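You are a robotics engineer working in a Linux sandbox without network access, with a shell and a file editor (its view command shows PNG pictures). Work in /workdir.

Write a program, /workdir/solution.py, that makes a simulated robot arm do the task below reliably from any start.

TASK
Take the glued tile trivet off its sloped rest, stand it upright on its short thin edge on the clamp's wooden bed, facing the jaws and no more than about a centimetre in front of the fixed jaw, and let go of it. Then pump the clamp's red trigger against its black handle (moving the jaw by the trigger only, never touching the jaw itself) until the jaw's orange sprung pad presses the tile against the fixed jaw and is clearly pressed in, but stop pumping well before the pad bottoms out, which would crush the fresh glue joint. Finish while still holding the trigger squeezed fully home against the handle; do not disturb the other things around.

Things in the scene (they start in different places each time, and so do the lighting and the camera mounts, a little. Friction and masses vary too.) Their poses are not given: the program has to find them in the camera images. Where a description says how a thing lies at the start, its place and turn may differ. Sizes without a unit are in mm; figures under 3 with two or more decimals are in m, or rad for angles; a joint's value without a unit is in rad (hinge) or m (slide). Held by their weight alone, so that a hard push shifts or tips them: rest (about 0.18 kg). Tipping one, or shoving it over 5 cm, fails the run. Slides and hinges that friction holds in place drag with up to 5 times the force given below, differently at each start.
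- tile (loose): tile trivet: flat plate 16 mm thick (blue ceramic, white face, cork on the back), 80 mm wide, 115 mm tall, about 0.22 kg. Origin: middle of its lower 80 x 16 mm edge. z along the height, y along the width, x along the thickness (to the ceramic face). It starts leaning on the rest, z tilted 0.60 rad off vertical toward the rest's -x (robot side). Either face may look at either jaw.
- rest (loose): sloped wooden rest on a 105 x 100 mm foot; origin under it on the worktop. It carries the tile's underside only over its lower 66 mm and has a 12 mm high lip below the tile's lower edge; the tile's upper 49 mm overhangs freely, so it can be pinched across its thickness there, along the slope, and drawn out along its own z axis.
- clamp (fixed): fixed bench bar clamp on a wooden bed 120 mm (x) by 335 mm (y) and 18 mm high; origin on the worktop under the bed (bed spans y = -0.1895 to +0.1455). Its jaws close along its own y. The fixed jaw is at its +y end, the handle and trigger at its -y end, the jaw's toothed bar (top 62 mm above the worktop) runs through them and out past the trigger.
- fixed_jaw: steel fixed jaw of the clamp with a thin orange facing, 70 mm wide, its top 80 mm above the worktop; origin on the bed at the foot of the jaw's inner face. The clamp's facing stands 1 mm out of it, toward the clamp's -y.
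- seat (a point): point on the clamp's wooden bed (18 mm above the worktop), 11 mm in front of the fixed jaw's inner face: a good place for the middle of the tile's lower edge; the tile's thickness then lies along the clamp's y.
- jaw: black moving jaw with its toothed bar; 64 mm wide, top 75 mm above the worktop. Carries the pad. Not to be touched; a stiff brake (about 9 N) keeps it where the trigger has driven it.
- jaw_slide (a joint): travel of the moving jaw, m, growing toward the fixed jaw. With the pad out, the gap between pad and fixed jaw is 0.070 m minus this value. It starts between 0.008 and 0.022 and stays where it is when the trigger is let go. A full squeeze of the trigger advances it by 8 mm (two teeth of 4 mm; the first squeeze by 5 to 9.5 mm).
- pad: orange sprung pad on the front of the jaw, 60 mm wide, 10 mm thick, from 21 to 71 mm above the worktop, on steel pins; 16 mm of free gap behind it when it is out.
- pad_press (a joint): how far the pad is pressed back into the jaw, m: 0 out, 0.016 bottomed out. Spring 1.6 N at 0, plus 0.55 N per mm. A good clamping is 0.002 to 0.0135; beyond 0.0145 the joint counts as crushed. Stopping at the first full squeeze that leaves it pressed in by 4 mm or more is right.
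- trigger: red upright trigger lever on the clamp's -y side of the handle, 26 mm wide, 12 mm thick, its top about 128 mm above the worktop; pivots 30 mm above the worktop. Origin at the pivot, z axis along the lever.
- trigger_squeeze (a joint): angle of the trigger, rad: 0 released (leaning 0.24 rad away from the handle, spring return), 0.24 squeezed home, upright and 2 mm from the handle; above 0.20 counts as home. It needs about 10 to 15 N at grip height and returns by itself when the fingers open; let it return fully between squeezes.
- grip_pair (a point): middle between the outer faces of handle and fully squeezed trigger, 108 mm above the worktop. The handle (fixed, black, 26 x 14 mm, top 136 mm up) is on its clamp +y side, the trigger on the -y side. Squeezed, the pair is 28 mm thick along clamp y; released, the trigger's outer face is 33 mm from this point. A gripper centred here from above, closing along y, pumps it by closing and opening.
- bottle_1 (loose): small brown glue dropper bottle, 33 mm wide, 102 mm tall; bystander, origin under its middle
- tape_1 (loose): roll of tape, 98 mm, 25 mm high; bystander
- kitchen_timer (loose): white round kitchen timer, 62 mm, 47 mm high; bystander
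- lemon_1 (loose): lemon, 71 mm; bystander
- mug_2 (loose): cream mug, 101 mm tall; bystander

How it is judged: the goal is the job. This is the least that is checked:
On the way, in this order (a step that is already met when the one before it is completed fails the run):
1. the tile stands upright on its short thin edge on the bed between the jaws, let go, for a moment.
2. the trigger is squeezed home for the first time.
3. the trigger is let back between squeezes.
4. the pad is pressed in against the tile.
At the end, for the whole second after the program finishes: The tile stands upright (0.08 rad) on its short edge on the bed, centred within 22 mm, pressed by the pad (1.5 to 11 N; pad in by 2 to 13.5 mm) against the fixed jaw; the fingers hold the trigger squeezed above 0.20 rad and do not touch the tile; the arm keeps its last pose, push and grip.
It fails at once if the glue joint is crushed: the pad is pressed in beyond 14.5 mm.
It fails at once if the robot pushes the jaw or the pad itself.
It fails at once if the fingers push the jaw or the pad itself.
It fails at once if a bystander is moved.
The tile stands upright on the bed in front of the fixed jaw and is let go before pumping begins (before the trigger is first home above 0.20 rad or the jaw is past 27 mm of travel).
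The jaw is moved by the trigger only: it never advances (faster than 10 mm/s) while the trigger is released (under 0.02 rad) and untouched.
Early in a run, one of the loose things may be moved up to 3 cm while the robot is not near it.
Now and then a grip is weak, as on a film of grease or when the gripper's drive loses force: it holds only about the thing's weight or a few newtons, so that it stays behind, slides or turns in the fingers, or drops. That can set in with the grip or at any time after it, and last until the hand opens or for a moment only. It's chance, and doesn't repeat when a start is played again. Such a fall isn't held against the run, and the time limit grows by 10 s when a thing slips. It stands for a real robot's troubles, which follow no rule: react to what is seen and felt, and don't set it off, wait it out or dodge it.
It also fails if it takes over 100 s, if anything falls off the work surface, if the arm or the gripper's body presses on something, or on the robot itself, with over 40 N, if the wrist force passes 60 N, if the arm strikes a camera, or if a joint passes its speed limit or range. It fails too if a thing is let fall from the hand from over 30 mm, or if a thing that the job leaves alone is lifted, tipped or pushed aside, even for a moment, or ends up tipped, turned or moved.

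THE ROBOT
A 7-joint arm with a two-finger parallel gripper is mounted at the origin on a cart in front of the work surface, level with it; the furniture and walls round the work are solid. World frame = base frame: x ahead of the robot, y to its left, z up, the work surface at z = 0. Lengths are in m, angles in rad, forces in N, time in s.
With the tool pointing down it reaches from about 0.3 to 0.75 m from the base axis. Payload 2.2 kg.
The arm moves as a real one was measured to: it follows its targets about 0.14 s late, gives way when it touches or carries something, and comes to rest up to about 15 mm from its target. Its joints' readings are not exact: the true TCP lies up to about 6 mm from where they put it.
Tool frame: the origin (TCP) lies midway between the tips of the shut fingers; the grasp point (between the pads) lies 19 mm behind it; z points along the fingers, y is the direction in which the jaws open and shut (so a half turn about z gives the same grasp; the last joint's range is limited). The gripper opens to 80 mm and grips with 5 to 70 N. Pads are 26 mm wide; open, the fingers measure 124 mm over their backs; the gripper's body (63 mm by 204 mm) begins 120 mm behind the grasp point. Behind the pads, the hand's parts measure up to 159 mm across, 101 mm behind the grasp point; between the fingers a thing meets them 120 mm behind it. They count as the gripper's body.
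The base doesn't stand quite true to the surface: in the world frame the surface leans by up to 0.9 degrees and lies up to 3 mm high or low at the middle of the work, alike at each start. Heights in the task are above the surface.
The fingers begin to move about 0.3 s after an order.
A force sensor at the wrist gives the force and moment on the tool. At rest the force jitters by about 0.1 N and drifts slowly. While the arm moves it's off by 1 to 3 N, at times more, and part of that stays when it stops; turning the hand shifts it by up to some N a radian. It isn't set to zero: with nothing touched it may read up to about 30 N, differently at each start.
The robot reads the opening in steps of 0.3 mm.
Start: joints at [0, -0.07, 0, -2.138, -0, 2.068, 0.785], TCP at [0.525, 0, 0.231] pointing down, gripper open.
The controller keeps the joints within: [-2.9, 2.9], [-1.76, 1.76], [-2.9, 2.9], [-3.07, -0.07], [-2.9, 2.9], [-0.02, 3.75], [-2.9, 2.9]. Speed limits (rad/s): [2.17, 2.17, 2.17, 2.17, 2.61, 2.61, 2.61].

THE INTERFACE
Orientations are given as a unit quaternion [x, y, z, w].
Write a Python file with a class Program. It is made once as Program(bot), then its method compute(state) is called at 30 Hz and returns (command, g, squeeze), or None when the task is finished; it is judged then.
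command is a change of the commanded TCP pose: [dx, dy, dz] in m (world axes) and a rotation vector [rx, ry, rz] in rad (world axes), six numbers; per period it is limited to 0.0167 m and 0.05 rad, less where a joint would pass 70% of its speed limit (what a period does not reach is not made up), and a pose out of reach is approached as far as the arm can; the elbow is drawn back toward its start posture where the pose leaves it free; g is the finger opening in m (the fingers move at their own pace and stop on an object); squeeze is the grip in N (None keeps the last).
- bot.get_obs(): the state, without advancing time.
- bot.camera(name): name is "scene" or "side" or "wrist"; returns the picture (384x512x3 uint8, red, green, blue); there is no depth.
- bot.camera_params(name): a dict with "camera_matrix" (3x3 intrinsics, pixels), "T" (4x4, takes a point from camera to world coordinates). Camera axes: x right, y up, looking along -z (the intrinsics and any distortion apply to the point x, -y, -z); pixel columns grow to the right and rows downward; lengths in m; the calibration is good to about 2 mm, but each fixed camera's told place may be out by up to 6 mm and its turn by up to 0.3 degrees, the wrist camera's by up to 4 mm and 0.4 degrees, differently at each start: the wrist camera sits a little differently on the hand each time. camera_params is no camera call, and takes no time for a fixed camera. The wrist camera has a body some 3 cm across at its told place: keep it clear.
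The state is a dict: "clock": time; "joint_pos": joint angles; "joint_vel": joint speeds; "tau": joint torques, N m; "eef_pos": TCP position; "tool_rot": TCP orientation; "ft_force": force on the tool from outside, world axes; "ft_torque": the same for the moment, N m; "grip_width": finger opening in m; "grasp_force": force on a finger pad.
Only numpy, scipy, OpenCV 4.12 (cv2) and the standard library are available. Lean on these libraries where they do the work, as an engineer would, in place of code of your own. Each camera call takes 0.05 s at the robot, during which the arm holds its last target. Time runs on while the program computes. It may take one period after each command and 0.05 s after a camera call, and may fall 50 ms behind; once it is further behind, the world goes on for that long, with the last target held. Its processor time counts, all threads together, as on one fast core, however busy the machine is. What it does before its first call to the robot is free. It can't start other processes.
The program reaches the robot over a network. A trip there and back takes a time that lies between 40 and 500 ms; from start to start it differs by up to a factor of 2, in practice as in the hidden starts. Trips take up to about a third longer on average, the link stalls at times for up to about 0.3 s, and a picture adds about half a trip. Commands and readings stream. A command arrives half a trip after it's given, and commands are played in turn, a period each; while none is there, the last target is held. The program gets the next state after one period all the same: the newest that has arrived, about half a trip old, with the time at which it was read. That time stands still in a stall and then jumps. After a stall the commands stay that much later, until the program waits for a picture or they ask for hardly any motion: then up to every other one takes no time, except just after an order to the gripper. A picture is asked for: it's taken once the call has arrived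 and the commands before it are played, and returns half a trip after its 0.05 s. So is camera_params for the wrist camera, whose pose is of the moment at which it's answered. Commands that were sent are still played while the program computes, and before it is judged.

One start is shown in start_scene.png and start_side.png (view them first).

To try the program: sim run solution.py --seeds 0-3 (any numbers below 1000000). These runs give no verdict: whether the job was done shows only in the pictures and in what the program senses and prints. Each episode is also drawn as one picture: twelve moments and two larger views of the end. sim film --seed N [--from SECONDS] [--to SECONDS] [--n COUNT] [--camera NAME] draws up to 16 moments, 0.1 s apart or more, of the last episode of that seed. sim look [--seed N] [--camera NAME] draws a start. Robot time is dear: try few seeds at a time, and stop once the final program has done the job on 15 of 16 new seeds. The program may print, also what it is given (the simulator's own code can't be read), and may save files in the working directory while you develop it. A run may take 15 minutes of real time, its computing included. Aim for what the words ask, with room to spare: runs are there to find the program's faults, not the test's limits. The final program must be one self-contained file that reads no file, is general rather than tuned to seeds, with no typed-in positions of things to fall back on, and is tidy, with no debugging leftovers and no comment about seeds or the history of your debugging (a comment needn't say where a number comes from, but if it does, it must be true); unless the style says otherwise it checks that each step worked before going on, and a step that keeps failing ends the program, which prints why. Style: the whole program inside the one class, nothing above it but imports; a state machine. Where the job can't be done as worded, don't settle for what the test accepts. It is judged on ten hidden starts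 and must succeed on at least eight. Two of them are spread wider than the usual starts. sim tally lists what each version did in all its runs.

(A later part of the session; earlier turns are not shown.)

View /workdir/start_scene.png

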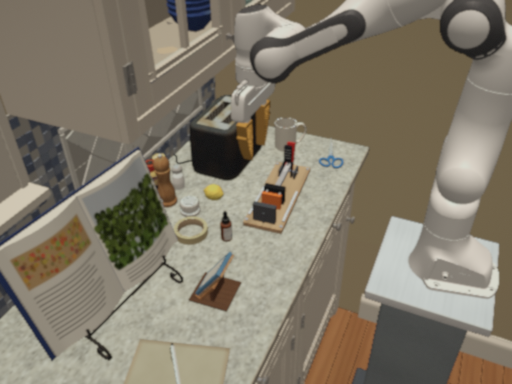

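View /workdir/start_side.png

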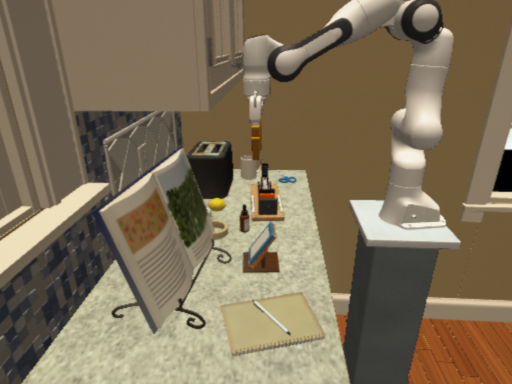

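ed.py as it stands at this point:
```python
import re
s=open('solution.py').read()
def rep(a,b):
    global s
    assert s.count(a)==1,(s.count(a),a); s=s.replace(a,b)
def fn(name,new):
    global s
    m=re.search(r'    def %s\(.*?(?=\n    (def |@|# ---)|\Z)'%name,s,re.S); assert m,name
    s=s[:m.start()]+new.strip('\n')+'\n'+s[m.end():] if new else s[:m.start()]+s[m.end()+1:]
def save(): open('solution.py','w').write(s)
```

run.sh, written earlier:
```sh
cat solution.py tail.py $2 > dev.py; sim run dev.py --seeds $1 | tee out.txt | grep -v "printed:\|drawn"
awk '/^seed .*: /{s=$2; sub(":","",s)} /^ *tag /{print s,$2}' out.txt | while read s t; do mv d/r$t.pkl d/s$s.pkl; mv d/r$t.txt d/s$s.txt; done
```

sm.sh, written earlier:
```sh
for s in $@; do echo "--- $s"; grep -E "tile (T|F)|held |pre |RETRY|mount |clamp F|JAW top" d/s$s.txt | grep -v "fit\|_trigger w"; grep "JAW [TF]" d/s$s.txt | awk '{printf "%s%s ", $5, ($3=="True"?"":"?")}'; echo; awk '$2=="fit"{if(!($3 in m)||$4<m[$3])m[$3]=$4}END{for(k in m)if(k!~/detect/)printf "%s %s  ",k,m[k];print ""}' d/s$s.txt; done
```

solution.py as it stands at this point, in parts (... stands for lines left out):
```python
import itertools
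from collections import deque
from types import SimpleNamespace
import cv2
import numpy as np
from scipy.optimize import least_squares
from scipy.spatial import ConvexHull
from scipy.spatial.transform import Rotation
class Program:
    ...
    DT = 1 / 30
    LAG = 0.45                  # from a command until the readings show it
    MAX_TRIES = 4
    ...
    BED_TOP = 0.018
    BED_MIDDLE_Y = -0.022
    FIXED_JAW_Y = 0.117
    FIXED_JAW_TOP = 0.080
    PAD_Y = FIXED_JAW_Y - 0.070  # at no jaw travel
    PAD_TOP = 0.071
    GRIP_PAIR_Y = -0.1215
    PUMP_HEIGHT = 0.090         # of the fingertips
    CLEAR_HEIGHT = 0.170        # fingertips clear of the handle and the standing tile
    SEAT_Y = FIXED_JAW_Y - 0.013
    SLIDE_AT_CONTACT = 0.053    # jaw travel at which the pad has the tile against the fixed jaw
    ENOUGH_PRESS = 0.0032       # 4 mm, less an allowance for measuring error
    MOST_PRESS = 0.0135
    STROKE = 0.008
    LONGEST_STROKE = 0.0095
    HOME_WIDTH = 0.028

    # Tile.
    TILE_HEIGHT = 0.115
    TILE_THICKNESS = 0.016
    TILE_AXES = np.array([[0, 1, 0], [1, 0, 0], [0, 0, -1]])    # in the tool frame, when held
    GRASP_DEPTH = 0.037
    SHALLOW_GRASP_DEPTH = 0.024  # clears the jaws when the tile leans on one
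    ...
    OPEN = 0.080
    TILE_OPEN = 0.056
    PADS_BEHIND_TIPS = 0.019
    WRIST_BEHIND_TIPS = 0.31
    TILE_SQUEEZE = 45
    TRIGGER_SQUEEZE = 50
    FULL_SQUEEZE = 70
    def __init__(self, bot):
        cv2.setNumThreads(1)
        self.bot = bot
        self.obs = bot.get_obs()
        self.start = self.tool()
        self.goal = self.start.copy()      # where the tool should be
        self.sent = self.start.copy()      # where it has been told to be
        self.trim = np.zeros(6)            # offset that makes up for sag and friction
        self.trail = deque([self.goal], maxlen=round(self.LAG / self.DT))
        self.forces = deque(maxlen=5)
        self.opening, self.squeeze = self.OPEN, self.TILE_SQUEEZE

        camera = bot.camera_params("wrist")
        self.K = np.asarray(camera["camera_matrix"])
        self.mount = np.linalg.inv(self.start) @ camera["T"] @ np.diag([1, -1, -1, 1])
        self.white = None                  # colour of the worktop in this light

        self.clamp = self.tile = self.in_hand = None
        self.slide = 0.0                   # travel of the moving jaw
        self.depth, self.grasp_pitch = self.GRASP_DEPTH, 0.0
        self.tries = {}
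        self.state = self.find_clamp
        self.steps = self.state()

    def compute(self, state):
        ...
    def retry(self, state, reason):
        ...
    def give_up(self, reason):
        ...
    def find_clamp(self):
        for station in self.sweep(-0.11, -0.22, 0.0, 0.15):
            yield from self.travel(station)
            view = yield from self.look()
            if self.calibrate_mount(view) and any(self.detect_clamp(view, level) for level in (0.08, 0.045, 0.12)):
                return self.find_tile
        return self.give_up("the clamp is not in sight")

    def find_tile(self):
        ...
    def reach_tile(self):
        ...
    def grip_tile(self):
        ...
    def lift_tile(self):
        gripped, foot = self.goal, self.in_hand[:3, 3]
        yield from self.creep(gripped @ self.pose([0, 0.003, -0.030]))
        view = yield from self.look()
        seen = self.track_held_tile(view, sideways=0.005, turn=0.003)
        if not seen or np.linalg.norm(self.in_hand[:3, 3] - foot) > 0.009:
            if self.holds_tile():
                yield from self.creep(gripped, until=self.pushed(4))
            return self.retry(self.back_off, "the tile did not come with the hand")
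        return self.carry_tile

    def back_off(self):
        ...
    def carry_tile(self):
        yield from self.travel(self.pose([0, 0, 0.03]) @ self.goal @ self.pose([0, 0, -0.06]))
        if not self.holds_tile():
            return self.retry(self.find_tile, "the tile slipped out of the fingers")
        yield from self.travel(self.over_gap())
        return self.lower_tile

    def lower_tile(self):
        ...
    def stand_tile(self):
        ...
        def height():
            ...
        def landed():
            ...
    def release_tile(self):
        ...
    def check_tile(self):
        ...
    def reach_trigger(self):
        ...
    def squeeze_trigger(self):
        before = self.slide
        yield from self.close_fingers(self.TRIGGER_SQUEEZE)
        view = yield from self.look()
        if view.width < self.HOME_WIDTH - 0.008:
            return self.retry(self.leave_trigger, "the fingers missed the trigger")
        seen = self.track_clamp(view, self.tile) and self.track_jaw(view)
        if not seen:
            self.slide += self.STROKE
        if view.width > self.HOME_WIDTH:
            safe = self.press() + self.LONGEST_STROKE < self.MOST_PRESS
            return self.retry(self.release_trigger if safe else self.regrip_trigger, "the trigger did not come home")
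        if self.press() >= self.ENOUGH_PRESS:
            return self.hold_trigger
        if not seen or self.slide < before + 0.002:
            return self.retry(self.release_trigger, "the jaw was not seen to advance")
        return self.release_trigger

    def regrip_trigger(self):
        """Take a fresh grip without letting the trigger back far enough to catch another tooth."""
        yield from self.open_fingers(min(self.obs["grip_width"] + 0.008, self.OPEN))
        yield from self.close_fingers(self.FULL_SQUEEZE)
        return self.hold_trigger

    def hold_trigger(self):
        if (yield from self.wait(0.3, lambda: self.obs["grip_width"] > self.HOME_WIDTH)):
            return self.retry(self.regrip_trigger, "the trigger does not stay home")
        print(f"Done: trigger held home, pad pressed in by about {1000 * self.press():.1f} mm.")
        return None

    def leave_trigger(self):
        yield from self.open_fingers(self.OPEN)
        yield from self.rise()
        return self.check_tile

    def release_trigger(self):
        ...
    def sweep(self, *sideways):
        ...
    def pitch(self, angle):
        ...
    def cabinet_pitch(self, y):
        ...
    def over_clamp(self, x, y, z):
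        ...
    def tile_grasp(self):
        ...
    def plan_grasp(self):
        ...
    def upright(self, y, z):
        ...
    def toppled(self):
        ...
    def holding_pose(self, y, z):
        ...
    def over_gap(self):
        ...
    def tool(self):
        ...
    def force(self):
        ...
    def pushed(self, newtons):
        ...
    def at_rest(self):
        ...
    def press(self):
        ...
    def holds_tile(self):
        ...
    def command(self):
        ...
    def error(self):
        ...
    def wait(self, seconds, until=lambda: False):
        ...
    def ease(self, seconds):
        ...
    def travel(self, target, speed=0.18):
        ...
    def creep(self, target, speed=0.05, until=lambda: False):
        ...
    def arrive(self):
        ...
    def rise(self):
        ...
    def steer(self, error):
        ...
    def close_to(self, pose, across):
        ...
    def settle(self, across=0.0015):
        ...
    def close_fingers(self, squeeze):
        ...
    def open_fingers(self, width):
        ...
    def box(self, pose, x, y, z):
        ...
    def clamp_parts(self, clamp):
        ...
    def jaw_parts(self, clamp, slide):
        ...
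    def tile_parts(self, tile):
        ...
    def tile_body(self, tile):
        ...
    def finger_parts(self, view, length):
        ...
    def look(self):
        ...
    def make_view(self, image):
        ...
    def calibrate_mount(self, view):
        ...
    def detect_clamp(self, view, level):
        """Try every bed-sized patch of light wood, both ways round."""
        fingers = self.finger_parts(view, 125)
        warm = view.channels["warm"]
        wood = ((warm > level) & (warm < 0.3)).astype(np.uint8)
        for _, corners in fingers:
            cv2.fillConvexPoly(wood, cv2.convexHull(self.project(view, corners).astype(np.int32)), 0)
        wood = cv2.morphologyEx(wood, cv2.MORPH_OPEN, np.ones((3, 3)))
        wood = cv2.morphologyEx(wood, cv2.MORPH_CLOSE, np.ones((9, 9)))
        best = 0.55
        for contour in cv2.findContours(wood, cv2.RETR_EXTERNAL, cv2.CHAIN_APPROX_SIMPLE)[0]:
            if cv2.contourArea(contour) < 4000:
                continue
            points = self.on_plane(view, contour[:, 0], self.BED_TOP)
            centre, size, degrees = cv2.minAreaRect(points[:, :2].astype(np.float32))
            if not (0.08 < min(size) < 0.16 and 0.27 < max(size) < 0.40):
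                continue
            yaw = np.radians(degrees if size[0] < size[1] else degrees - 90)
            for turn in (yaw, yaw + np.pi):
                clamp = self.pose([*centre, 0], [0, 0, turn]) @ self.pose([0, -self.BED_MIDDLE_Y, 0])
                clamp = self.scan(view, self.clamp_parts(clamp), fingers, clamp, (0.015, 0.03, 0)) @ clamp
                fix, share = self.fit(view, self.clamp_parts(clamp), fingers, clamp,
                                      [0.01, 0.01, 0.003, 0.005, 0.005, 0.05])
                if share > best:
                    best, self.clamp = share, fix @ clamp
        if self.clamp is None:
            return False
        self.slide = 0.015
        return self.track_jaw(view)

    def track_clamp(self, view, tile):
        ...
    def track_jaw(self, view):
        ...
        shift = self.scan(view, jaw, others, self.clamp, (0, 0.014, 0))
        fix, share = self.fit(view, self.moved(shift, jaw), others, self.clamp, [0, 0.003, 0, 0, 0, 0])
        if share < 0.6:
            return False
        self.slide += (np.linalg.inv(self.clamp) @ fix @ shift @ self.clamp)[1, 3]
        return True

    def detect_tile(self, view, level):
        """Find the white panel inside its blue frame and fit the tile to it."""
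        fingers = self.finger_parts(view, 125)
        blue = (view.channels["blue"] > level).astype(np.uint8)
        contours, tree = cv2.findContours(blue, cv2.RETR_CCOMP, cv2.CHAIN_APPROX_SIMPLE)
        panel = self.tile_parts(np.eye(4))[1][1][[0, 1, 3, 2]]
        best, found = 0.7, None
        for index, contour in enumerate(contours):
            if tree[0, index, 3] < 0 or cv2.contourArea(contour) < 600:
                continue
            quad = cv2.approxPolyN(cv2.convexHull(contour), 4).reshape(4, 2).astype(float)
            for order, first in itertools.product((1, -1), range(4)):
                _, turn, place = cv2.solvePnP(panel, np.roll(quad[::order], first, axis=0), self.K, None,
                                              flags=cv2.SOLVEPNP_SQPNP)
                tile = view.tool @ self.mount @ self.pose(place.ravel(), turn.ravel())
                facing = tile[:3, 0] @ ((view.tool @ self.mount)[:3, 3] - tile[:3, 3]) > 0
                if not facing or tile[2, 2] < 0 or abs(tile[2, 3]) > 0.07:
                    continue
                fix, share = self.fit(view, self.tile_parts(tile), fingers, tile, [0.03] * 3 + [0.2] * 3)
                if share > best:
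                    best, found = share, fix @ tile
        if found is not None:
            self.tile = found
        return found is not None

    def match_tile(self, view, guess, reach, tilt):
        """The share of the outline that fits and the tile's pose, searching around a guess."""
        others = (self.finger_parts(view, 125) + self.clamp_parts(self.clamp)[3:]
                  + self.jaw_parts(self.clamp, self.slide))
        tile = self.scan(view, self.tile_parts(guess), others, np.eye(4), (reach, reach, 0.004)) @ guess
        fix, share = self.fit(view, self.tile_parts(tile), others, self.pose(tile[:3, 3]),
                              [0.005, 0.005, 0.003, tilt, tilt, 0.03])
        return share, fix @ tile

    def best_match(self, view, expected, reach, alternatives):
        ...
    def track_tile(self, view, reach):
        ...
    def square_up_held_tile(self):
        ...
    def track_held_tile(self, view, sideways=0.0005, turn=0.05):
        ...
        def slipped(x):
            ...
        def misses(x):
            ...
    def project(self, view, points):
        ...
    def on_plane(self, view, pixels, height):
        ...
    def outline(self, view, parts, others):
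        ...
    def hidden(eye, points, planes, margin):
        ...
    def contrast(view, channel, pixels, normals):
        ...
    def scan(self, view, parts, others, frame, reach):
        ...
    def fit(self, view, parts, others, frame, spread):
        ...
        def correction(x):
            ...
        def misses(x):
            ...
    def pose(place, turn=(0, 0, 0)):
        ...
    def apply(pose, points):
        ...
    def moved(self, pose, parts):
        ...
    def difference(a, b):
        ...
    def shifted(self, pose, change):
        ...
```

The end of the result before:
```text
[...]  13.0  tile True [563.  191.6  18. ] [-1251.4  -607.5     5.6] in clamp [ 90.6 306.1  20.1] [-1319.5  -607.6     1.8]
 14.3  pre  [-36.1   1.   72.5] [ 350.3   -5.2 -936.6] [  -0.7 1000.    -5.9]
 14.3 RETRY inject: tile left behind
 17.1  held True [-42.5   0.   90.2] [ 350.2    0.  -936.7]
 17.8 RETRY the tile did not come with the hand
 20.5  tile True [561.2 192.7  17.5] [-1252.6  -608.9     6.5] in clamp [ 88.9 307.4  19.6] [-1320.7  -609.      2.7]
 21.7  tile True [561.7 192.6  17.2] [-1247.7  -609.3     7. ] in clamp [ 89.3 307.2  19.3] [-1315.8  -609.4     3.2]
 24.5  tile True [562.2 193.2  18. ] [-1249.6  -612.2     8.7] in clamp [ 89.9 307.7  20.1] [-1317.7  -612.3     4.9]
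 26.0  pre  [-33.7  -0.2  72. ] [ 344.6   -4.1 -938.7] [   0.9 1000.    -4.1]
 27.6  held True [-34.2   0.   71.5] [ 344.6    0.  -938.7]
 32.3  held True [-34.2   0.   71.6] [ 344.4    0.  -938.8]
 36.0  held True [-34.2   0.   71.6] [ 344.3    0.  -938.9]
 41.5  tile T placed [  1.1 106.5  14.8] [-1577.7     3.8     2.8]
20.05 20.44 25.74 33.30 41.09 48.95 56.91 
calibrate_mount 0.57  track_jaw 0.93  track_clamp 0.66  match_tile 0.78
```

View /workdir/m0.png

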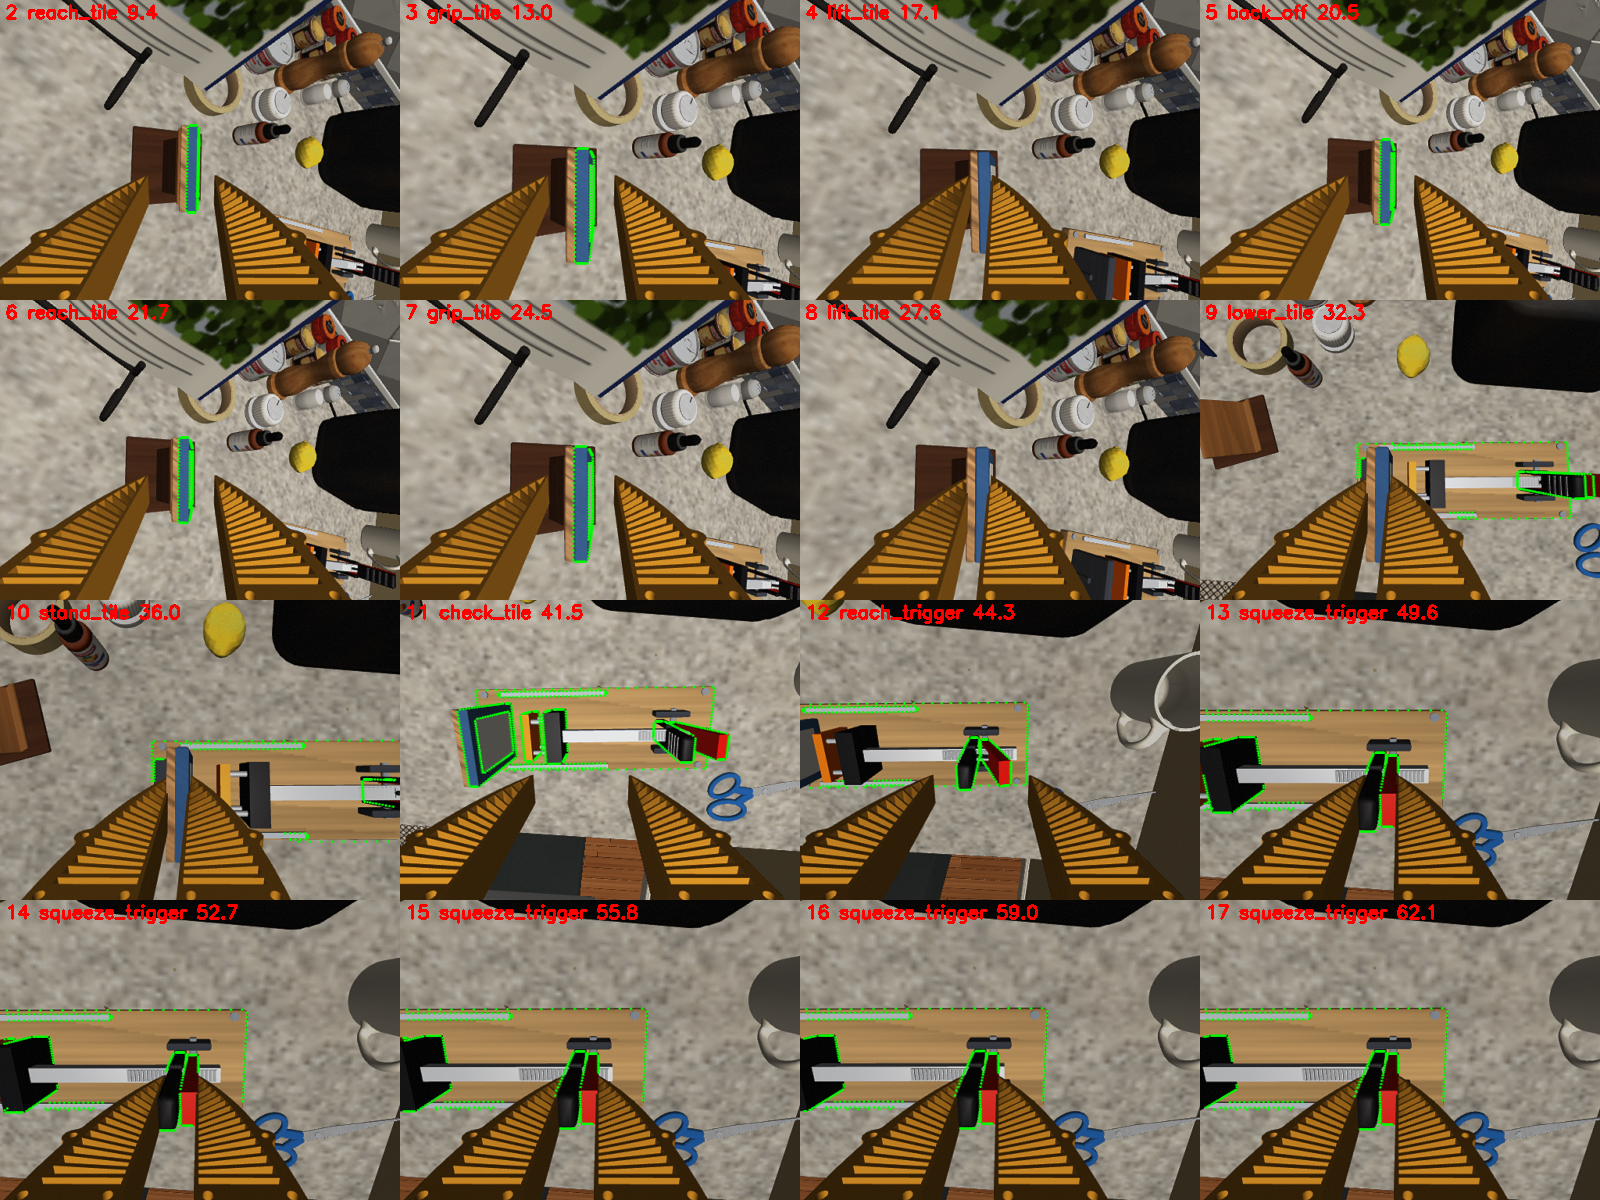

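```bash
cd /workdir; cat > e6.py <<'E'
from ed import *
import ed
rep("""        fix, share = self.fit(view, self.tile_parts(tile), others, self.pose(tile[:3, 3]),
                              [0.005, 0.005, 0.003, tilt, tilt, 0.03])""","""        level = self.pose(tile[:3, 3], [0, 0, np.arctan2(-tile[0, 1], tile[1, 1])])
        fix, share = self.fit(view, self.tile_parts(tile), others, level, [0.005, 0.005, 0.003, 0.004, tilt, 0.03])""")
rep("gripped @ self.pose([0, 0.003, -0.030])","self.pose(self.tile[:3, :3] @ [0.003, 0, 0.030]) @ gripped")
rep("self.pose([0, 0, 0.03]) @ self.goal @ self.pose([0, 0, -0.06])","self.pose(0.06 * self.tile[:3, 2] + [0, 0, 0.03]) @ self.goal")
rep("""            safe = self.press() + self.LONGEST_STROKE < self.MOST_PRESS
            return self.retry(self.release_trigger if safe else self.regrip_trigger, "the trigger did not come home")
""","""            return self.retry(self.regrip_trigger, "the trigger did not come home")
""")
fn('regrip_trigger','''
    def regrip_trigger(self):
        """Ease off by less than a tooth, and let go fully only if a whole new stroke is safe."""
        yield from self.open_fingers(min(self.obs["grip_width"] + 0.008, self.OPEN))
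        view = yield from self.look()
        if self.track_clamp(view, self.tile):
            self.track_jaw(view)
        if self.press() + self.LONGEST_STROKE < self.MOST_PRESS:
            return self.release_trigger
        yield from self.close_fingers(self.FULL_SQUEEZE)
        return self.hold_trigger
''')
rep("    MOST_PRESS = 0.0135\n","    MOST_PRESS = 0.013\n")
rep("""            if self.calibrate_mount(view) and any(self.detect_clamp(view, level) for level in (0.08, 0.045, 0.12)):""","""            if not self.calibrate_mount(view):
                continue
            if any(self.detect_clamp(view, level) for level in (0.08, 0.045, 0.12)):""")
rep("        best = 0.55\n","        best, self.clamp = 0.55, None\n")
rep("        self.slide = 0.015\n","")
rep("self.slide = 0.0                   #","self.slide = 0.015                 #")
save()
E
python3 e6.py; cat > inj3.py <<'E'
    def squeeze_trigger(s):
        s.n=getattr(s,'n',0)+1
        s.TRIGGER_SQUEEZE=5 if s.n==2 else 50
        return (yield from super().squeeze_trigger())
    def close_fingers(s,f):
        if s.press()>-.001 and not hasattr(s,'did'):
            s.did=1; s.opening=.033; yield from s.wait(2); return
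        yield from super().close_fingers(f)
E
bash run.sh 21 inj3.py; bash sm.sh 21; tail -32 d/s21.txt | grep -v fit; sed -n 1,440p solution.py
```

```text
seed 21: ran (62.97 s, 0.96 s of it while the program computed)
  peaks (forces smoothed over 0.04 s; joint_speed as a share of its limit): {'wrist_N': 8.84, 'joint_speed': 0.31}
    tag 29555
    Trying again: the trigger did not come home.
    Trying again: the trigger did not come home.
    Done: trigger held home, pad pressed in by about 4.0 mm.
1 run
--- 21
  2.5  mount [-1.2 -0.6  0.6  0.   0.   0. ]
  6.5  tile True [484.7 211.1  11.9] [-789.9 -604.2   12.5]
 10.3  tile True [488.1 207.   14.3] [-801.  -604.7   16.2] in clamp [-11.3 272.6  18.1] [-627.5 -601.2   15.5]
 14.1  tile True [489.  206.9  15.5] [-794.3 -616.1   18.9] in clamp [-10.4 272.6  19.3] [-620.8 -612.7   18.2]
 15.5  pre  [-0.7  1.3 75.4] [   -4.4    -5.8 -1000. ] [   6.3 1000.    -5.8]
 17.4  held True [-1.   0.  75.2] [   -4.4     0.  -1000. ]
 22.0  held True [-1.   0.  75.2] [   -4.2     0.  -1000. ]
 26.2  held True [-1.   0.  75.2] [   -4.2     0.  -1000. ]
 31.9  tile T placed [  2.1 105.5  14.8] [-1561.9     4.7     2.2]
 42.7 RETRY the trigger did not come home
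 58.3 RETRY the trigger did not come home
20.70 20.78 29.20 29.07 28.96 37.13 44.97 52.77 56.59 57.02 
calibrate_mount 0.59  track_jaw 0.64  track_clamp 0.61  match_tile 0.66  
 47.4  JAW True slide 37.13
 47.4 == release_trigger w 25.8 F 50.2 err [-3.2 -1.8  3.9 -7.6 11.3 -8.9]
 48.7 == squeeze_trigger w 79.0 F 0.0 err [-1.3  1.2  4.  -7.9 10.6 -1.7]
 50.9 shot 13 err [-2.  -2.   2.2 -9.8 10.6 -5.8] w 25.8 F 50.2 [-1.3  3.5 -1. ]
 50.9  clamp True [ 453.5  -62.2   -2.8    2.7   -0.8 -171.2] slide 37.13
 50.9  JAW True slide 44.97
 50.9 == release_trigger w 25.8 F 50.2 err [-2.  -2.   2.2 -9.8 10.6 -5.8]
 52.2 == squeeze_trigger w 78.4 F 0.0 err [  0.1   1.3   2.5 -10.3   9.8   2.4]
 54.4 shot 14 err [ -0.7  -2.3   0.7 -12.    9.7  -4.3] w 26.1 F 50.2 [-1.6  3.  -0.6]
 54.4  clamp True [ 453.5  -62.2   -2.7    2.8   -0.  -171.4] slide 44.97
 54.4  JAW True slide 52.77
 54.4 == release_trigger w 26.1 F 50.2 err [ -0.7  -2.3   0.7 -12.    9.7  -4.3]
 55.7 == squeeze_trigger w 79.2 F 0.0 err [  1.2   1.4   0.9 -12.3   9.3   4.6]
 58.3 shot 15 err [  0.9   0.6  -0.4 -13.5  11.1   3.5] w 33.2 F 12.2 [-3.7  3.9  1.3]
 58.3  clamp True [ 453.9  -62.4   -2.    15.3   -6.4 -172.5] slide 52.77
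 58.3  JAW True slide 56.59
 58.3 RETRY the trigger did not come home
 58.3 == regrip_trigger w 33.2 F 12.2 err [  0.9   0.6  -0.4 -13.5  11.1   3.5]
 59.8 shot 16 err [  1.4   1.9  -0.6 -13.5  11.4   6.6] w 41.2 F 1.3 [-1.9 -0.2 -1.7]
 59.8  clamp True [ 453.7  -62.1   -2.6    7.4   -4.8 -172.1] slide 56.59
 59.8  JAW True slide 57.02
 61.0 == hold_trigger w 25.8 F 70.2 err [  0.5  -2.6  -1.1 -13.8   8.9  -4.2]
 61.3 == None w 25.8 F 70.2 err [  0.5  -2.6  -1.1 -13.8   8.9  -4.2]
import itertools
from collections import deque
from types import SimpleNamespace

import cv2
import numpy as np
from scipy.optimize import least_squares
from scipy.spatial import ConvexHull
from scipy.spatial.transform import Rotation


class Program:
    """Stands the tile in the clamp and pumps the clamp shut.

    A state machine: each state is a generator that yields one command per
    period and returns the next state. Things are located by fitting the
    outlines of simple solids to wrist camera pictures. Poses are 4x4 matrices;
    lengths are in m, except for the arguments of box(), which are in mm.
    """

    DT = 1 / 30
    LAG = 0.45                  # from a command until the readings show it
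    MAX_TRIES = 4

    # Clamp, in its own frame.
    BED_TOP = 0.018
    BED_MIDDLE_Y = -0.022
    FIXED_JAW_Y = 0.117
    FIXED_JAW_TOP = 0.080
    PAD_Y = FIXED_JAW_Y - 0.070  # at no jaw travel
    PAD_TOP = 0.071
    GRIP_PAIR_Y = -0.1215
    PUMP_HEIGHT = 0.090         # of the fingertips
    CLEAR_HEIGHT = 0.170        # fingertips clear of the handle and the standing tile
    SEAT_Y = FIXED_JAW_Y - 0.013
    SLIDE_AT_CONTACT = 0.053    # jaw travel at which the pad has the tile against the fixed jaw
    ENOUGH_PRESS = 0.0032       # 4 mm, less an allowance for measuring error
    MOST_PRESS = 0.013
    STROKE = 0.008
    LONGEST_STROKE = 0.0095
    HOME_WIDTH = 0.028

    # Tile.
    TILE_HEIGHT = 0.115
    TILE_THICKNESS = 0.016
    TILE_AXES = np.array([[0, 1, 0], [1, 0, 0], [0, 0, -1]])    # in the tool frame, when held
    GRASP_DEPTH = 0.037
    SHALLOW_GRASP_DEPTH = 0.024  # clears the jaws when the tile leans on one

    # Gripper.
    OPEN = 0.080
    TILE_OPEN = 0.056
    PADS_BEHIND_TIPS = 0.019
    WRIST_BEHIND_TIPS = 0.31
    TILE_SQUEEZE = 45
    TRIGGER_SQUEEZE = 50
    FULL_SQUEEZE = 70

    def __init__(self, bot):
        cv2.setNumThreads(1)
        self.bot = bot
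        self.obs = bot.get_obs()
        self.start = self.tool()
        self.goal = self.start.copy()      # where the tool should be
        self.sent = self.start.copy()      # where it has been told to be
        self.trim = np.zeros(6)            # offset that makes up for sag and friction
        self.trail = deque([self.goal], maxlen=round(self.LAG / self.DT))
        self.forces = deque(maxlen=5)
        self.opening, self.squeeze = self.OPEN, self.TILE_SQUEEZE

        camera = bot.camera_params("wrist")
        self.K = np.asarray(camera["camera_matrix"])
        self.mount = np.linalg.inv(self.start) @ camera["T"] @ np.diag([1, -1, -1, 1])
        self.white = None                  # colour of the worktop in this light

        self.clamp = self.tile = self.in_hand = None
        self.slide = 0.015                 # travel of the moving jaw
        self.depth, self.grasp_pitch = self.GRASP_DEPTH, 0.0
        self.tries = {}
        self.state = self.find_clamp
        self.steps = self.state()

    def compute(self, state):
        self.obs = state
        self.forces.append(state["ft_force"])
        while self.state is not None:
            try:
                return next(self.steps)
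            except StopIteration as finished:
                self.state = finished.value
                if self.state is not None:
                    self.steps = self.state()
        return None

    def retry(self, state, reason):
        """Go on with `state`, unless the same thing has gone wrong too often."""
        self.tries[reason] = self.tries.get(reason, 0) + 1
        if self.tries[reason] >= self.MAX_TRIES:
            return self.give_up(reason)
        print(f"Trying again: {reason}.")
        return state

    def give_up(self, reason):
        print(f"Stopped: {reason}.")
        return None

    # ------------------------------------------------------------------ states

    def find_clamp(self):
        for station in self.sweep(-0.11, -0.22, 0.0, 0.15):
            yield from self.travel(station)
            view = yield from self.look()
            if not self.calibrate_mount(view):
                continue
            if any(self.detect_clamp(view, level) for level in (0.08, 0.045, 0.12)):
                return self.find_tile
        return self.give_up("the clamp is not in sight")

    def find_tile(self):
        self.opening = self.OPEN
        for station in self.sweep(0.18, 0.30, 0.05, -0.15):
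            yield from self.travel(station)
            view = yield from self.look()
            if any(self.detect_tile(view, level) for level in (0.1, 0.05, 0.025)):
                if self.tile[2, 2] < 0.4:
                    return self.give_up("the tile lies flat, and is too wide to be picked up that way")
                return self.reach_tile
        return self.give_up("the tile's white face is not in sight")

    def reach_tile(self):
        self.opening = self.TILE_OPEN
        self.plan_grasp()
        standoff = self.pose([0, 0, -self.depth - 0.022])
        yield from self.travel(self.tile_grasp() @ standoff)
        view = yield from self.look()
        if not self.track_tile(view, reach=0.036):
            return self.retry(self.find_tile, "the tile is not where it was seen")
        yield from self.creep(self.tile_grasp() @ standoff)
        yield from self.settle(across=0.008)
        if (yield from self.creep(self.tile_grasp(), until=self.pushed(8))):
            yield from self.creep(self.tile_grasp() @ standoff)
            return self.retry(self.find_tile, "the fingers bumped on their way to the tile")
        yield from self.settle()
        return self.grip_tile

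    def grip_tile(self):
        view = yield from self.look()
        if not self.track_tile(view, reach=0.008):
            return self.retry(self.back_off, "the tile is not between the fingers")
        if not self.close_to(self.tile_grasp(), across=0.002):
            yield from self.creep(self.tile_grasp())
            yield from self.settle()
        self.in_hand = np.linalg.inv(self.tool()) @ self.tile
        yield from self.close_fingers(self.TILE_SQUEEZE)
        if not self.holds_tile() or self.obs["grasp_force"] < self.TILE_SQUEEZE / 2:
            return self.retry(self.back_off, "the fingers did not get a firm grip on the tile")
        self.square_up_held_tile()
        return self.lift_tile

    def lift_tile(self):
        gripped, foot = self.goal, self.in_hand[:3, 3]
        yield from self.creep(self.pose(self.tile[:3, :3] @ [0.003, 0, 0.030]) @ gripped)
        view = yield from self.look()
        seen = self.track_held_tile(view, sideways=0.005, turn=0.003)
        if not seen or np.linalg.norm(self.in_hand[:3, 3] - foot) > 0.009:
            if self.holds_tile():
                yield from self.creep(gripped, until=self.pushed(4))
            return self.retry(self.back_off, "the tile did not come with the hand")
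        return self.carry_tile

    def back_off(self):
        yield from self.open_fingers(self.TILE_OPEN)
        yield from self.creep(self.goal @ self.pose([0, 0, -0.065]), speed=0.1)
        view = yield from self.look()
        return self.reach_tile if self.track_tile(view, reach=0.02) else self.find_tile

    def carry_tile(self):
        yield from self.travel(self.pose(0.06 * self.tile[:3, 2] + [0, 0, 0.03]) @ self.goal)
        if not self.holds_tile():
            return self.retry(self.find_tile, "the tile slipped out of the fingers")
        yield from self.travel(self.over_gap())
        return self.lower_tile

    def lower_tile(self):
        view = yield from self.look()
        if not self.holds_tile():
            return self.retry(self.release_tile, "the tile slipped out of the fingers")
        self.track_held_tile(view)
        self.track_clamp(view, view.tool @ self.in_hand)
        yield from self.settle(across=0.006)
        bumped = self.pushed(6)
        if (yield from self.creep(self.holding_pose(self.SEAT_Y - 0.004, self.BED_TOP + 0.014), speed=0.06,
                                  until=lambda: bumped() or not self.holds_tile())):
            yield from self.creep(self.over_gap(), speed=0.1)
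            return self.retry(self.lower_tile, "the tile did not go down between the jaws")
        yield from self.creep(self.holding_pose(self.SEAT_Y, self.BED_TOP + 0.008))
        yield from self.settle()
        return self.stand_tile

    def stand_tile(self):
        view = yield from self.look()
        self.track_held_tile(view)
        self.track_clamp(view, view.tool @ self.in_hand)
        touching, blocked = self.pushed(2.2), self.pushed(6)

        def height():
            return (np.linalg.inv(self.clamp) @ self.tool() @ self.in_hand)[2, 3] - self.BED_TOP

        def landed():
            return blocked() or not self.holds_tile() or height() < (0.004 if touching() else -0.005)

        if not (yield from self.creep(self.holding_pose(self.SEAT_Y, self.BED_TOP - 0.025), 0.012, landed)):
            if not (yield from self.wait(0.6, landed)):
                return self.retry(self.stand_tile, "the tile does not come down on the bed")
        return self.release_tile

    def release_tile(self):
        if not (yield from self.open_fingers(self.TILE_OPEN)):
            return self.retry(self.release_tile, "the fingers do not open")
        self.opening = self.OPEN
        yield from self.rise()
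        return self.check_tile

    def check_tile(self):
        yield from self.travel(self.over_clamp(-0.025, -0.02, self.CLEAR_HEIGHT))
        view = yield from self.look()
        seated = self.upright(self.SEAT_Y, self.BED_TOP)
        self.track_clamp(view, seated)
        if not self.best_match(view, seated, 0.026, self.toppled()):
            return self.retry(self.find_tile, "the tile is not between the jaws")
        placed = np.linalg.inv(self.clamp) @ self.tile
        if placed[2, 2] < np.cos(0.06):
            self.depth = self.SHALLOW_GRASP_DEPTH
            return self.retry(self.reach_tile, "the tile leans on a jaw")
        if abs(placed[0, 3]) > 0.014 or placed[1, 3] < self.SEAT_Y - 0.005:
            return self.retry(self.reach_tile, "the tile stands off its seat")
        if not self.track_jaw(view):
            return self.retry(self.check_tile, "the moving jaw cannot be made out")
        return self.reach_trigger

    def reach_trigger(self):
        above = self.over_clamp(0, self.GRIP_PAIR_Y - 0.012, 0.160)
        yield from self.travel(above)
        view = yield from self.look()
        if not self.track_clamp(view, self.tile):
            return self.retry(self.check_tile, "the handle cannot be made out")
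        yield from self.settle(across=0.005)
        bumped = self.pushed(8)
        if (yield from self.creep(self.over_clamp(0, self.GRIP_PAIR_Y - 0.010, self.PUMP_HEIGHT), until=bumped)):
            yield from self.creep(above)
            return self.retry(self.reach_trigger, "the fingers bumped on their way to the trigger")
        yield from self.creep(self.over_clamp(0, self.GRIP_PAIR_Y - 0.001, self.PUMP_HEIGHT))
        yield from self.settle(across=0.002)
        return self.squeeze_trigger

    def squeeze_trigger(self):
        before = self.slide
        yield from self.close_fingers(self.TRIGGER_SQUEEZE)
        view = yield from self.look()
        if view.width < self.HOME_WIDTH - 0.008:
            return self.retry(self.leave_trigger, "the fingers missed the trigger")
        seen = self.track_clamp(view, self.tile) and self.track_jaw(view)
        if not seen:
            self.slide += self.STROKE
        if view.width > self.HOME_WIDTH:
            return self.retry(self.regrip_trigger, "the trigger did not come home")
        if self.press() >= self.ENOUGH_PRESS:
            return self.hold_trigger
        if not seen or self.slide < before + 0.002:
            return self.retry(self.release_trigger, "the jaw was not seen to advance")
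        return self.release_trigger

    def regrip_trigger(self):
        """Ease off by less than a tooth, and let go fully only if a whole new stroke is safe."""
        yield from self.open_fingers(min(self.obs["grip_width"] + 0.008, self.OPEN))
        view = yield from self.look()
        if self.track_clamp(view, self.tile):
            self.track_jaw(view)
        if self.press() + self.LONGEST_STROKE < self.MOST_PRESS:
            return self.release_trigger
        yield from self.close_fingers(self.FULL_SQUEEZE)
        return self.hold_trigger

    def hold_trigger(self):
        if (yield from self.wait(0.3, lambda: self.obs["grip_width"] > self.HOME_WIDTH)):
            return self.retry(self.regrip_trigger, "the trigger does not stay home")
        print(f"Done: trigger held home, pad pressed in by about {1000 * self.press():.1f} mm.")
        return None

    def leave_trigger(self):
        yield from self.open_fingers(self.OPEN)
        yield from self.rise()
        return self.check_tile

    def release_trigger(self):
        self.trim[:3] += 0.5 * self.error()[:3]
        if not (yield from self.open_fingers(self.OPEN)):
            return self.retry(self.release_trigger, "the fingers do not open")
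        return self.squeeze_trigger

    # -------------------------------------------------------------- tool poses

    def sweep(self, *sideways):
        """Viewing poses along the worktop, relative to the arm's start."""
        return [self.pose([-0.10, y, 0.02]) @ self.start for y in sideways]

    def pitch(self, angle):
        """Turn of the tool about its pads' axis; positive leans the hand away from its camera side."""
        pads = self.pose([0, 0, -self.PADS_BEHIND_TIPS])
        return pads @ self.pose([0, 0, 0], [0, angle, 0]) @ np.linalg.inv(pads)

    def cabinet_pitch(self, y):
        """Pitch that keeps the wrist no nearer the wall cabinet than at the start, at the clamp's y."""
        beyond_start = self.apply(self.clamp, np.array([0, y, 0]))[0] - self.start[0, 3]
        return np.clip(beyond_start / 0.3, 0, 0.2)

    def over_clamp(self, x, y, z):
        return self.clamp @ self.pose([x, y, z], [np.pi, 0, 0]) @ self.pitch(self.cabinet_pitch(y))

    def tile_grasp(self):
        """Pinch across the thickness at the top, tool y out of the ceramic face."""
        grasp = self.pose([0, 0, self.TILE_HEIGHT - self.depth])
        grasp[:3, :3] = self.TILE_AXES
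        return self.tile @ grasp @ self.pitch(self.grasp_pitch)

    def plan_grasp(self):
        """Choose the least pitch that leaves the wrist within easy reach while drawing the tile out."""
        for self.grasp_pitch in np.linspace(self.cabinet_pitch(self.SEAT_Y), 0.4, 9):
            wrist = self.apply(self.tile_grasp(), np.array([0, 0, -self.WRIST_BEHIND_TIPS - 0.09]))
            if 0.29 < np.hypot(wrist[0], wrist[1]) < 0.72:
                return

    def upright(self, y, z):
        """Tile pose with its foot at the clamp's (0, y, z) and its ceramic face toward the pad."""
        return self.clamp @ self.pose([0, y, z], [0, 0, -np.pi / 2])

    def toppled(self):
        """Poses in which the tile may have come to lean on the fixed jaw or on the pad."""
        supports = ((1, self.FIXED_JAW_Y, self.FIXED_JAW_TOP), (-1, self.PAD_Y + self.slide, self.PAD_TOP))
        for (side, y, top), angle in itertools.product(supports, np.arange(0.08, 0.7, 0.08)):
            foot = y - side * ((top - self.BED_TOP) * np.tan(angle) + self.TILE_THICKNESS / 2 * np.cos(angle))
            height = self.BED_TOP + self.TILE_THICKNESS / 2 * np.sin(angle)
            yield self.upright(foot, height) @ self.pose([0, 0, 0], [0, -side * angle, 0])

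    def holding_pose(self, y, z):
        return self.upright(y, z) @ np.linalg.inv(self.in_hand)

    def over_gap(self):
        return self.holding_pose(self.SEAT_Y - 0.010, self.FIXED_JAW_TOP + 0.035)

    # ------------------------------------------------------------------ motion

    def tool(self):
        return self.pose(self.obs["eef_pos"], Rotation.from_quat(self.obs["tool_rot"]).as_rotvec())

    def force(self):
        return np.mean(self.forces, axis=0)

    def pushed(self, newtons):
        """A test for whether the push back along the fingers has since grown by this much."""
        before, back = self.force(), -self.goal[:3, 2]
        return lambda: (self.force() - before) @ back > newtons

    def at_rest(self):
        return self.trail[0] is self.goal and np.abs(self.obs["joint_vel"]).max() < 0.025

    def press(self):
        return self.slide - self.SLIDE_AT_CONTACT

    def holds_tile(self):
        return 0.011 < self.obs["grip_width"] < 0.019

    def command(self):
        target = self.shifted(self.goal, self.trim)
        step = self.difference(target, self.sent)
        step /= max(1, np.linalg.norm(step[:3]) / 0.016, np.linalg.norm(step[3:]) / 0.048)
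        self.sent = self.shifted(self.sent, step)
        self.trail.append(self.goal)
        return step, self.opening, self.squeeze

    def error(self):
        """Tracking error against the goal that the arm has had time to answer."""
        return self.difference(self.trail[0], self.tool())

    def wait(self, seconds, until=lambda: False):
        for _ in range(round(seconds / self.DT)):
            if until():
                return True
            yield self.command()
        return until()

    def ease(self, seconds):
        u = np.linspace(0, 1, max(2, round(seconds / self.DT)) + 1)[1:]
        return u * u * (3 - 2 * u)

    def travel(self, target, speed=0.18):
        """Quick move through free space."""
        origin, trim = self.goal, self.trim
        way = self.difference(target, origin)
        for u in self.ease(0.3 + max(np.linalg.norm(way[:3]) / speed, np.linalg.norm(way[3:]) / 0.7)):
            self.goal, self.trim = self.shifted(origin, u * way), (1 - u) * trim
            yield self.command()

    def creep(self, target, speed=0.05, until=lambda: False):
        """Slow straight move that steers out sideways error. True if `until` stopped it."""
        origin = self.goal
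        way = self.difference(target, origin)
        length = np.linalg.norm(way[:3])
        along = np.r_[way[:3] / max(length, 1e-6), 0, 0, 0]
        for u in self.ease(0.1 + max(length / speed, np.linalg.norm(way[3:]) / 0.4)):
            if until():
                return True
            error = self.error()
            self.steer(error - along * (along @ error))
            self.goal = self.shifted(origin, u * way)
            yield self.command()
        return until()

    def arrive(self):
        """Wait for the arm to stop, and make up for any motion that the controller cut short."""
        yield from self.wait(1.3, self.at_rest)
        left = self.difference(self.goal, self.tool())
        if np.linalg.norm(left[:3]) > 0.028 or np.linalg.norm(left[3:]) > 0.07:
            target = self.goal
            self.goal, self.sent, self.trim = self.tool(), self.tool(), np.zeros(6)
            yield from self.travel(target, speed=0.06)
            yield from self.wait(1.3, self.at_rest)

    def rise(self):
        yield from self.creep(self.pose([0, 0, max(0, self.CLEAR_HEIGHT - self.goal[2, 3])]) @ self.goal, speed=0.1)

    def steer(self, error):
        limit = np.repeat([0.02, 0.06], 3)
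        self.trim = np.clip(self.trim + error * self.DT * 0.7 / self.LAG, -limit, limit)

    def close_to(self, pose, across):
        """`across` is the tolerance in the direction in which the fingers shut; the others are looser."""
        left = self.difference(pose, self.tool())[:3] @ pose[:3, :3]
        return np.all(np.abs(left) < np.array([3.5, 1, 2.5]) * across)
```

```bash
cd /workdir; cat > e7.py <<'E'
from ed import *
fn('regrip_trigger','''
    def regrip_trigger(self):
        """Ease off by less than a tooth, and let go fully only if a whole new stroke is safe."""
        yield from self.open_fingers(min(self.obs["grip_width"] + 0.005, self.OPEN))
        self.track_pumping((yield from self.look()))
        if self.press() + self.LONGEST_STROKE < self.MOST_PRESS:
            return self.release_trigger
        yield from self.close_fingers(self.FULL_SQUEEZE)
        self.track_pumping((yield from self.look()))
        return self.hold_trigger
''')
rep("seen = self.track_clamp(view, self.tile) and self.track_jaw(view)","seen = self.track_pumping(view)")
rep("    def detect_tile(self","""    def track_pumping(self, view):
        return self.track_clamp(view, self.tile) and self.track_jaw(view)

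    def detect_tile(self""")
rep("""        for self.grasp_pitch in np.linspace(self.cabinet_pitch(self.SEAT_Y), 0.4, 9):
""","""        for angle in np.linspace(self.cabinet_pitch(self.SEAT_Y), 0.4, 9):
            self.grasp_pitch = angle
""")
save()
E
python3 e7.py; bash run.sh 21 inj3.py; bash sm.sh 21 | tail -2
cat > sm2.sh <<'E'
for s in $@; do echo "--- $s"; bash sm.sh $s | grep -E "RETRY|placed|False|^[0-9]|calib"; grep "held " d/s$s.txt | tail -1; done
E
md5sum solution.py; bash run.sh 1000-1007; cp out.txt outA.txt; bash sm2.sh $(seq 1000 1007)
```

```text
seed 21: ran (63.63 s, 1.07 s of it while the program computed)
  peaks (forces smoothed over 0.04 s; joint_speed as a share of its limit): {'wrist_N': 8.78, 'joint_speed': 0.31}
    tag 29555
    Trying again: the trigger did not come home.
    Trying again: the trigger did not come home.
    Done: trigger held home, pad pressed in by about 7.4 mm.
1 run
20.70 20.87 29.29 28.91 28.89 37.05 44.83 52.72 56.65 57.15 60.41 
calibrate_mount 0.59  track_jaw 0.64  track_clamp 0.59  match_tile 0.68  
c8e871464661cd62846ff765edbb39f5  solution.py
seed 1000: ran (58.93 s, 0.79 s of it while the program computed)
  peaks (forces smoothed over 0.04 s; joint_speed as a share of its limit): {'wrist_N': 9.79, 'joint_speed': 0.39}
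    tag 15118
    Done: trigger held home, pad pressed in by about 3.3 mm.
seed 1001: ran (57.43 s, 1.0 s of it while the program computed)
  peaks (forces smoothed over 0.04 s; joint_speed as a share of its limit): {'wrist_N': 9.18, 'joint_speed': 0.31}
    tag 36453
    Done: trigger held home, pad pressed in by about 3.8 mm.
seed 1002: ran (59.77 s, 1.05 s of it while the program computed)
  peaks (forces smoothed over 0.04 s; joint_speed as a share of its limit): {'wrist_N': 10.58, 'joint_speed': 0.34}
    tag 3177
    Done: trigger held home, pad pressed in by about 3.6 mm.
seed 1003: ran (53.63 s, 0.72 s of it while the program computed)
  peaks (forces smoothed over 0.04 s; joint_speed as a share of its limit): {'wrist_N': 9.14, 'joint_speed': 0.32}
    tag 3076
    Done: trigger held home, pad pressed in by about 3.3 mm.
seed 1004: ran (56.11 s, 0.69 s of it while the program computed)
  peaks (forces smoothed over 0.04 s; joint_speed as a share of its limit): {'wrist_N': 10.21, 'joint_speed': 0.3}
    tag 12195
    Done: trigger held home, pad pressed in by about 4.2 mm.
seed 1005: ran (52.83 s, 0.72 s of it while the program computed)
  peaks (forces smoothed over 0.04 s; joint_speed as a share of its limit): {'wrist_N': 8.84, 'joint_speed': 0.31}
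    tag 67688
    Done: trigger held home, pad pressed in by about 3.5 mm.
seed 1006: ran (58.78 s, 0.92 s of it while the program computed)
  peaks (forces smoothed over 0.04 s; joint_speed as a share of its limit): {'wrist_N': 11.85, 'joint_speed': 0.31}
    tag 297
    Done: trigger held home, pad pressed in by about 7.6 mm.
seed 1007: ran (58.96 s, 0.94 s of it while the program computed)
  peaks (forces smoothed over 0.04 s; joint_speed as a share of its limit): {'wrist_N': 10.72, 'joint_speed': 0.31}
    tag 35845
    Done: trigger held home, pad pressed in by about 3.7 mm.
8 run
--- 1000
 33.3  tile T placed [  0.8 106.7  14.9] [-1574.3     4.7     2.6]
9.09 9.47 17.50 25.07 32.73 40.82 48.48 56.32 
calibrate_mount 0.62  track_jaw 0.92  track_clamp 0.65  match_tile 0.76  
 27.7  held True [ 0.8  0.  79.5] [    3.2     0.  -1000. ]
--- 1001
 33.5  tile T placed [  0.9 105.6  14.7] [-1573.3     5.2     3.4]
17.43 17.41 25.58 33.28 41.09 48.90 56.83 
calibrate_mount 0.64  track_jaw 0.95  track_clamp 0.64  match_tile 0.25  
 28.0  held True [-2.8  0.  77.1] [  17.6    0.  -999.8]
--- 1002
 31.7  tile T placed [  1.2 106.7  15.2] [-1579.2     6.1     1.3]
11.56 11.88 17.72 25.28 33.02 40.93 48.98 56.64 
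calibrate_mount 0.6  track_jaw 0.94  track_clamp 0.65  match_tile 0.24  
 25.7  held True [-4.5  0.  78. ] [  12.8    0.  -999.9]
--- 1003
 29.5  tile T placed [  0.7 106.9  14.8] [-1570.2     4.5     3. ]
9.74 9.83 17.39 25.03 32.65 40.60 48.50 56.29 
calibrate_mount 0.55  track_jaw 0.86  track_clamp 0.63  match_tile 0.73  
 23.9  held True [-1.6  0.  76.1] [    6.7     0.  -1000. ]
--- 1004
 32.4  tile T placed [  1.  105.3  15.2] [-1570.9     4.6     2.4]
17.10 17.13 25.91 33.55 41.49 49.44 57.17 
calibrate_mount 0.53  track_jaw 0.94  track_clamp 0.65  match_tile 0.68  
 27.1  held True [-1.2  0.  76.9] [    0.     0. -1000.]
--- 1005
 31.4  tile T placed [  0.  108.7  13.7] [-1573.6     6.3     4.6]
16.69 16.77 25.38 33.03 40.79 48.73 56.47 
calibrate_mount 0.5  track_jaw 0.87  track_clamp 0.65  match_tile 0.74  
 25.7  held True [-8.7  0.  77.2] [  63.5    0.  -998. ]
--- 1006
 30.5  tile T placed [  1.5 106.   15. ] [-1572.8     5.1     1.7]
7.58 8.01 13.68 21.36 29.17 36.94 44.83 52.78 60.58 
calibrate_mount 0.53  track_jaw 0.93  track_clamp 0.64  match_tile 0.73  
 25.6  held True [-0.7  0.  77.6] [   -3.6     0.  -1000. ]
--- 1007
 34.9  tile T placed [ -1.1 106.4  14.4] [-1582.2     4.4     1.6]
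17.68 18.19 25.35 32.97 40.94 48.79 56.67 
calibrate_mount 0.66  track_jaw 0.93  track_clamp 0.64  match_tile 0.75  
 29.0  held True [-4.3  0.  78.4] [    3.3     0.  -1000. ]
```

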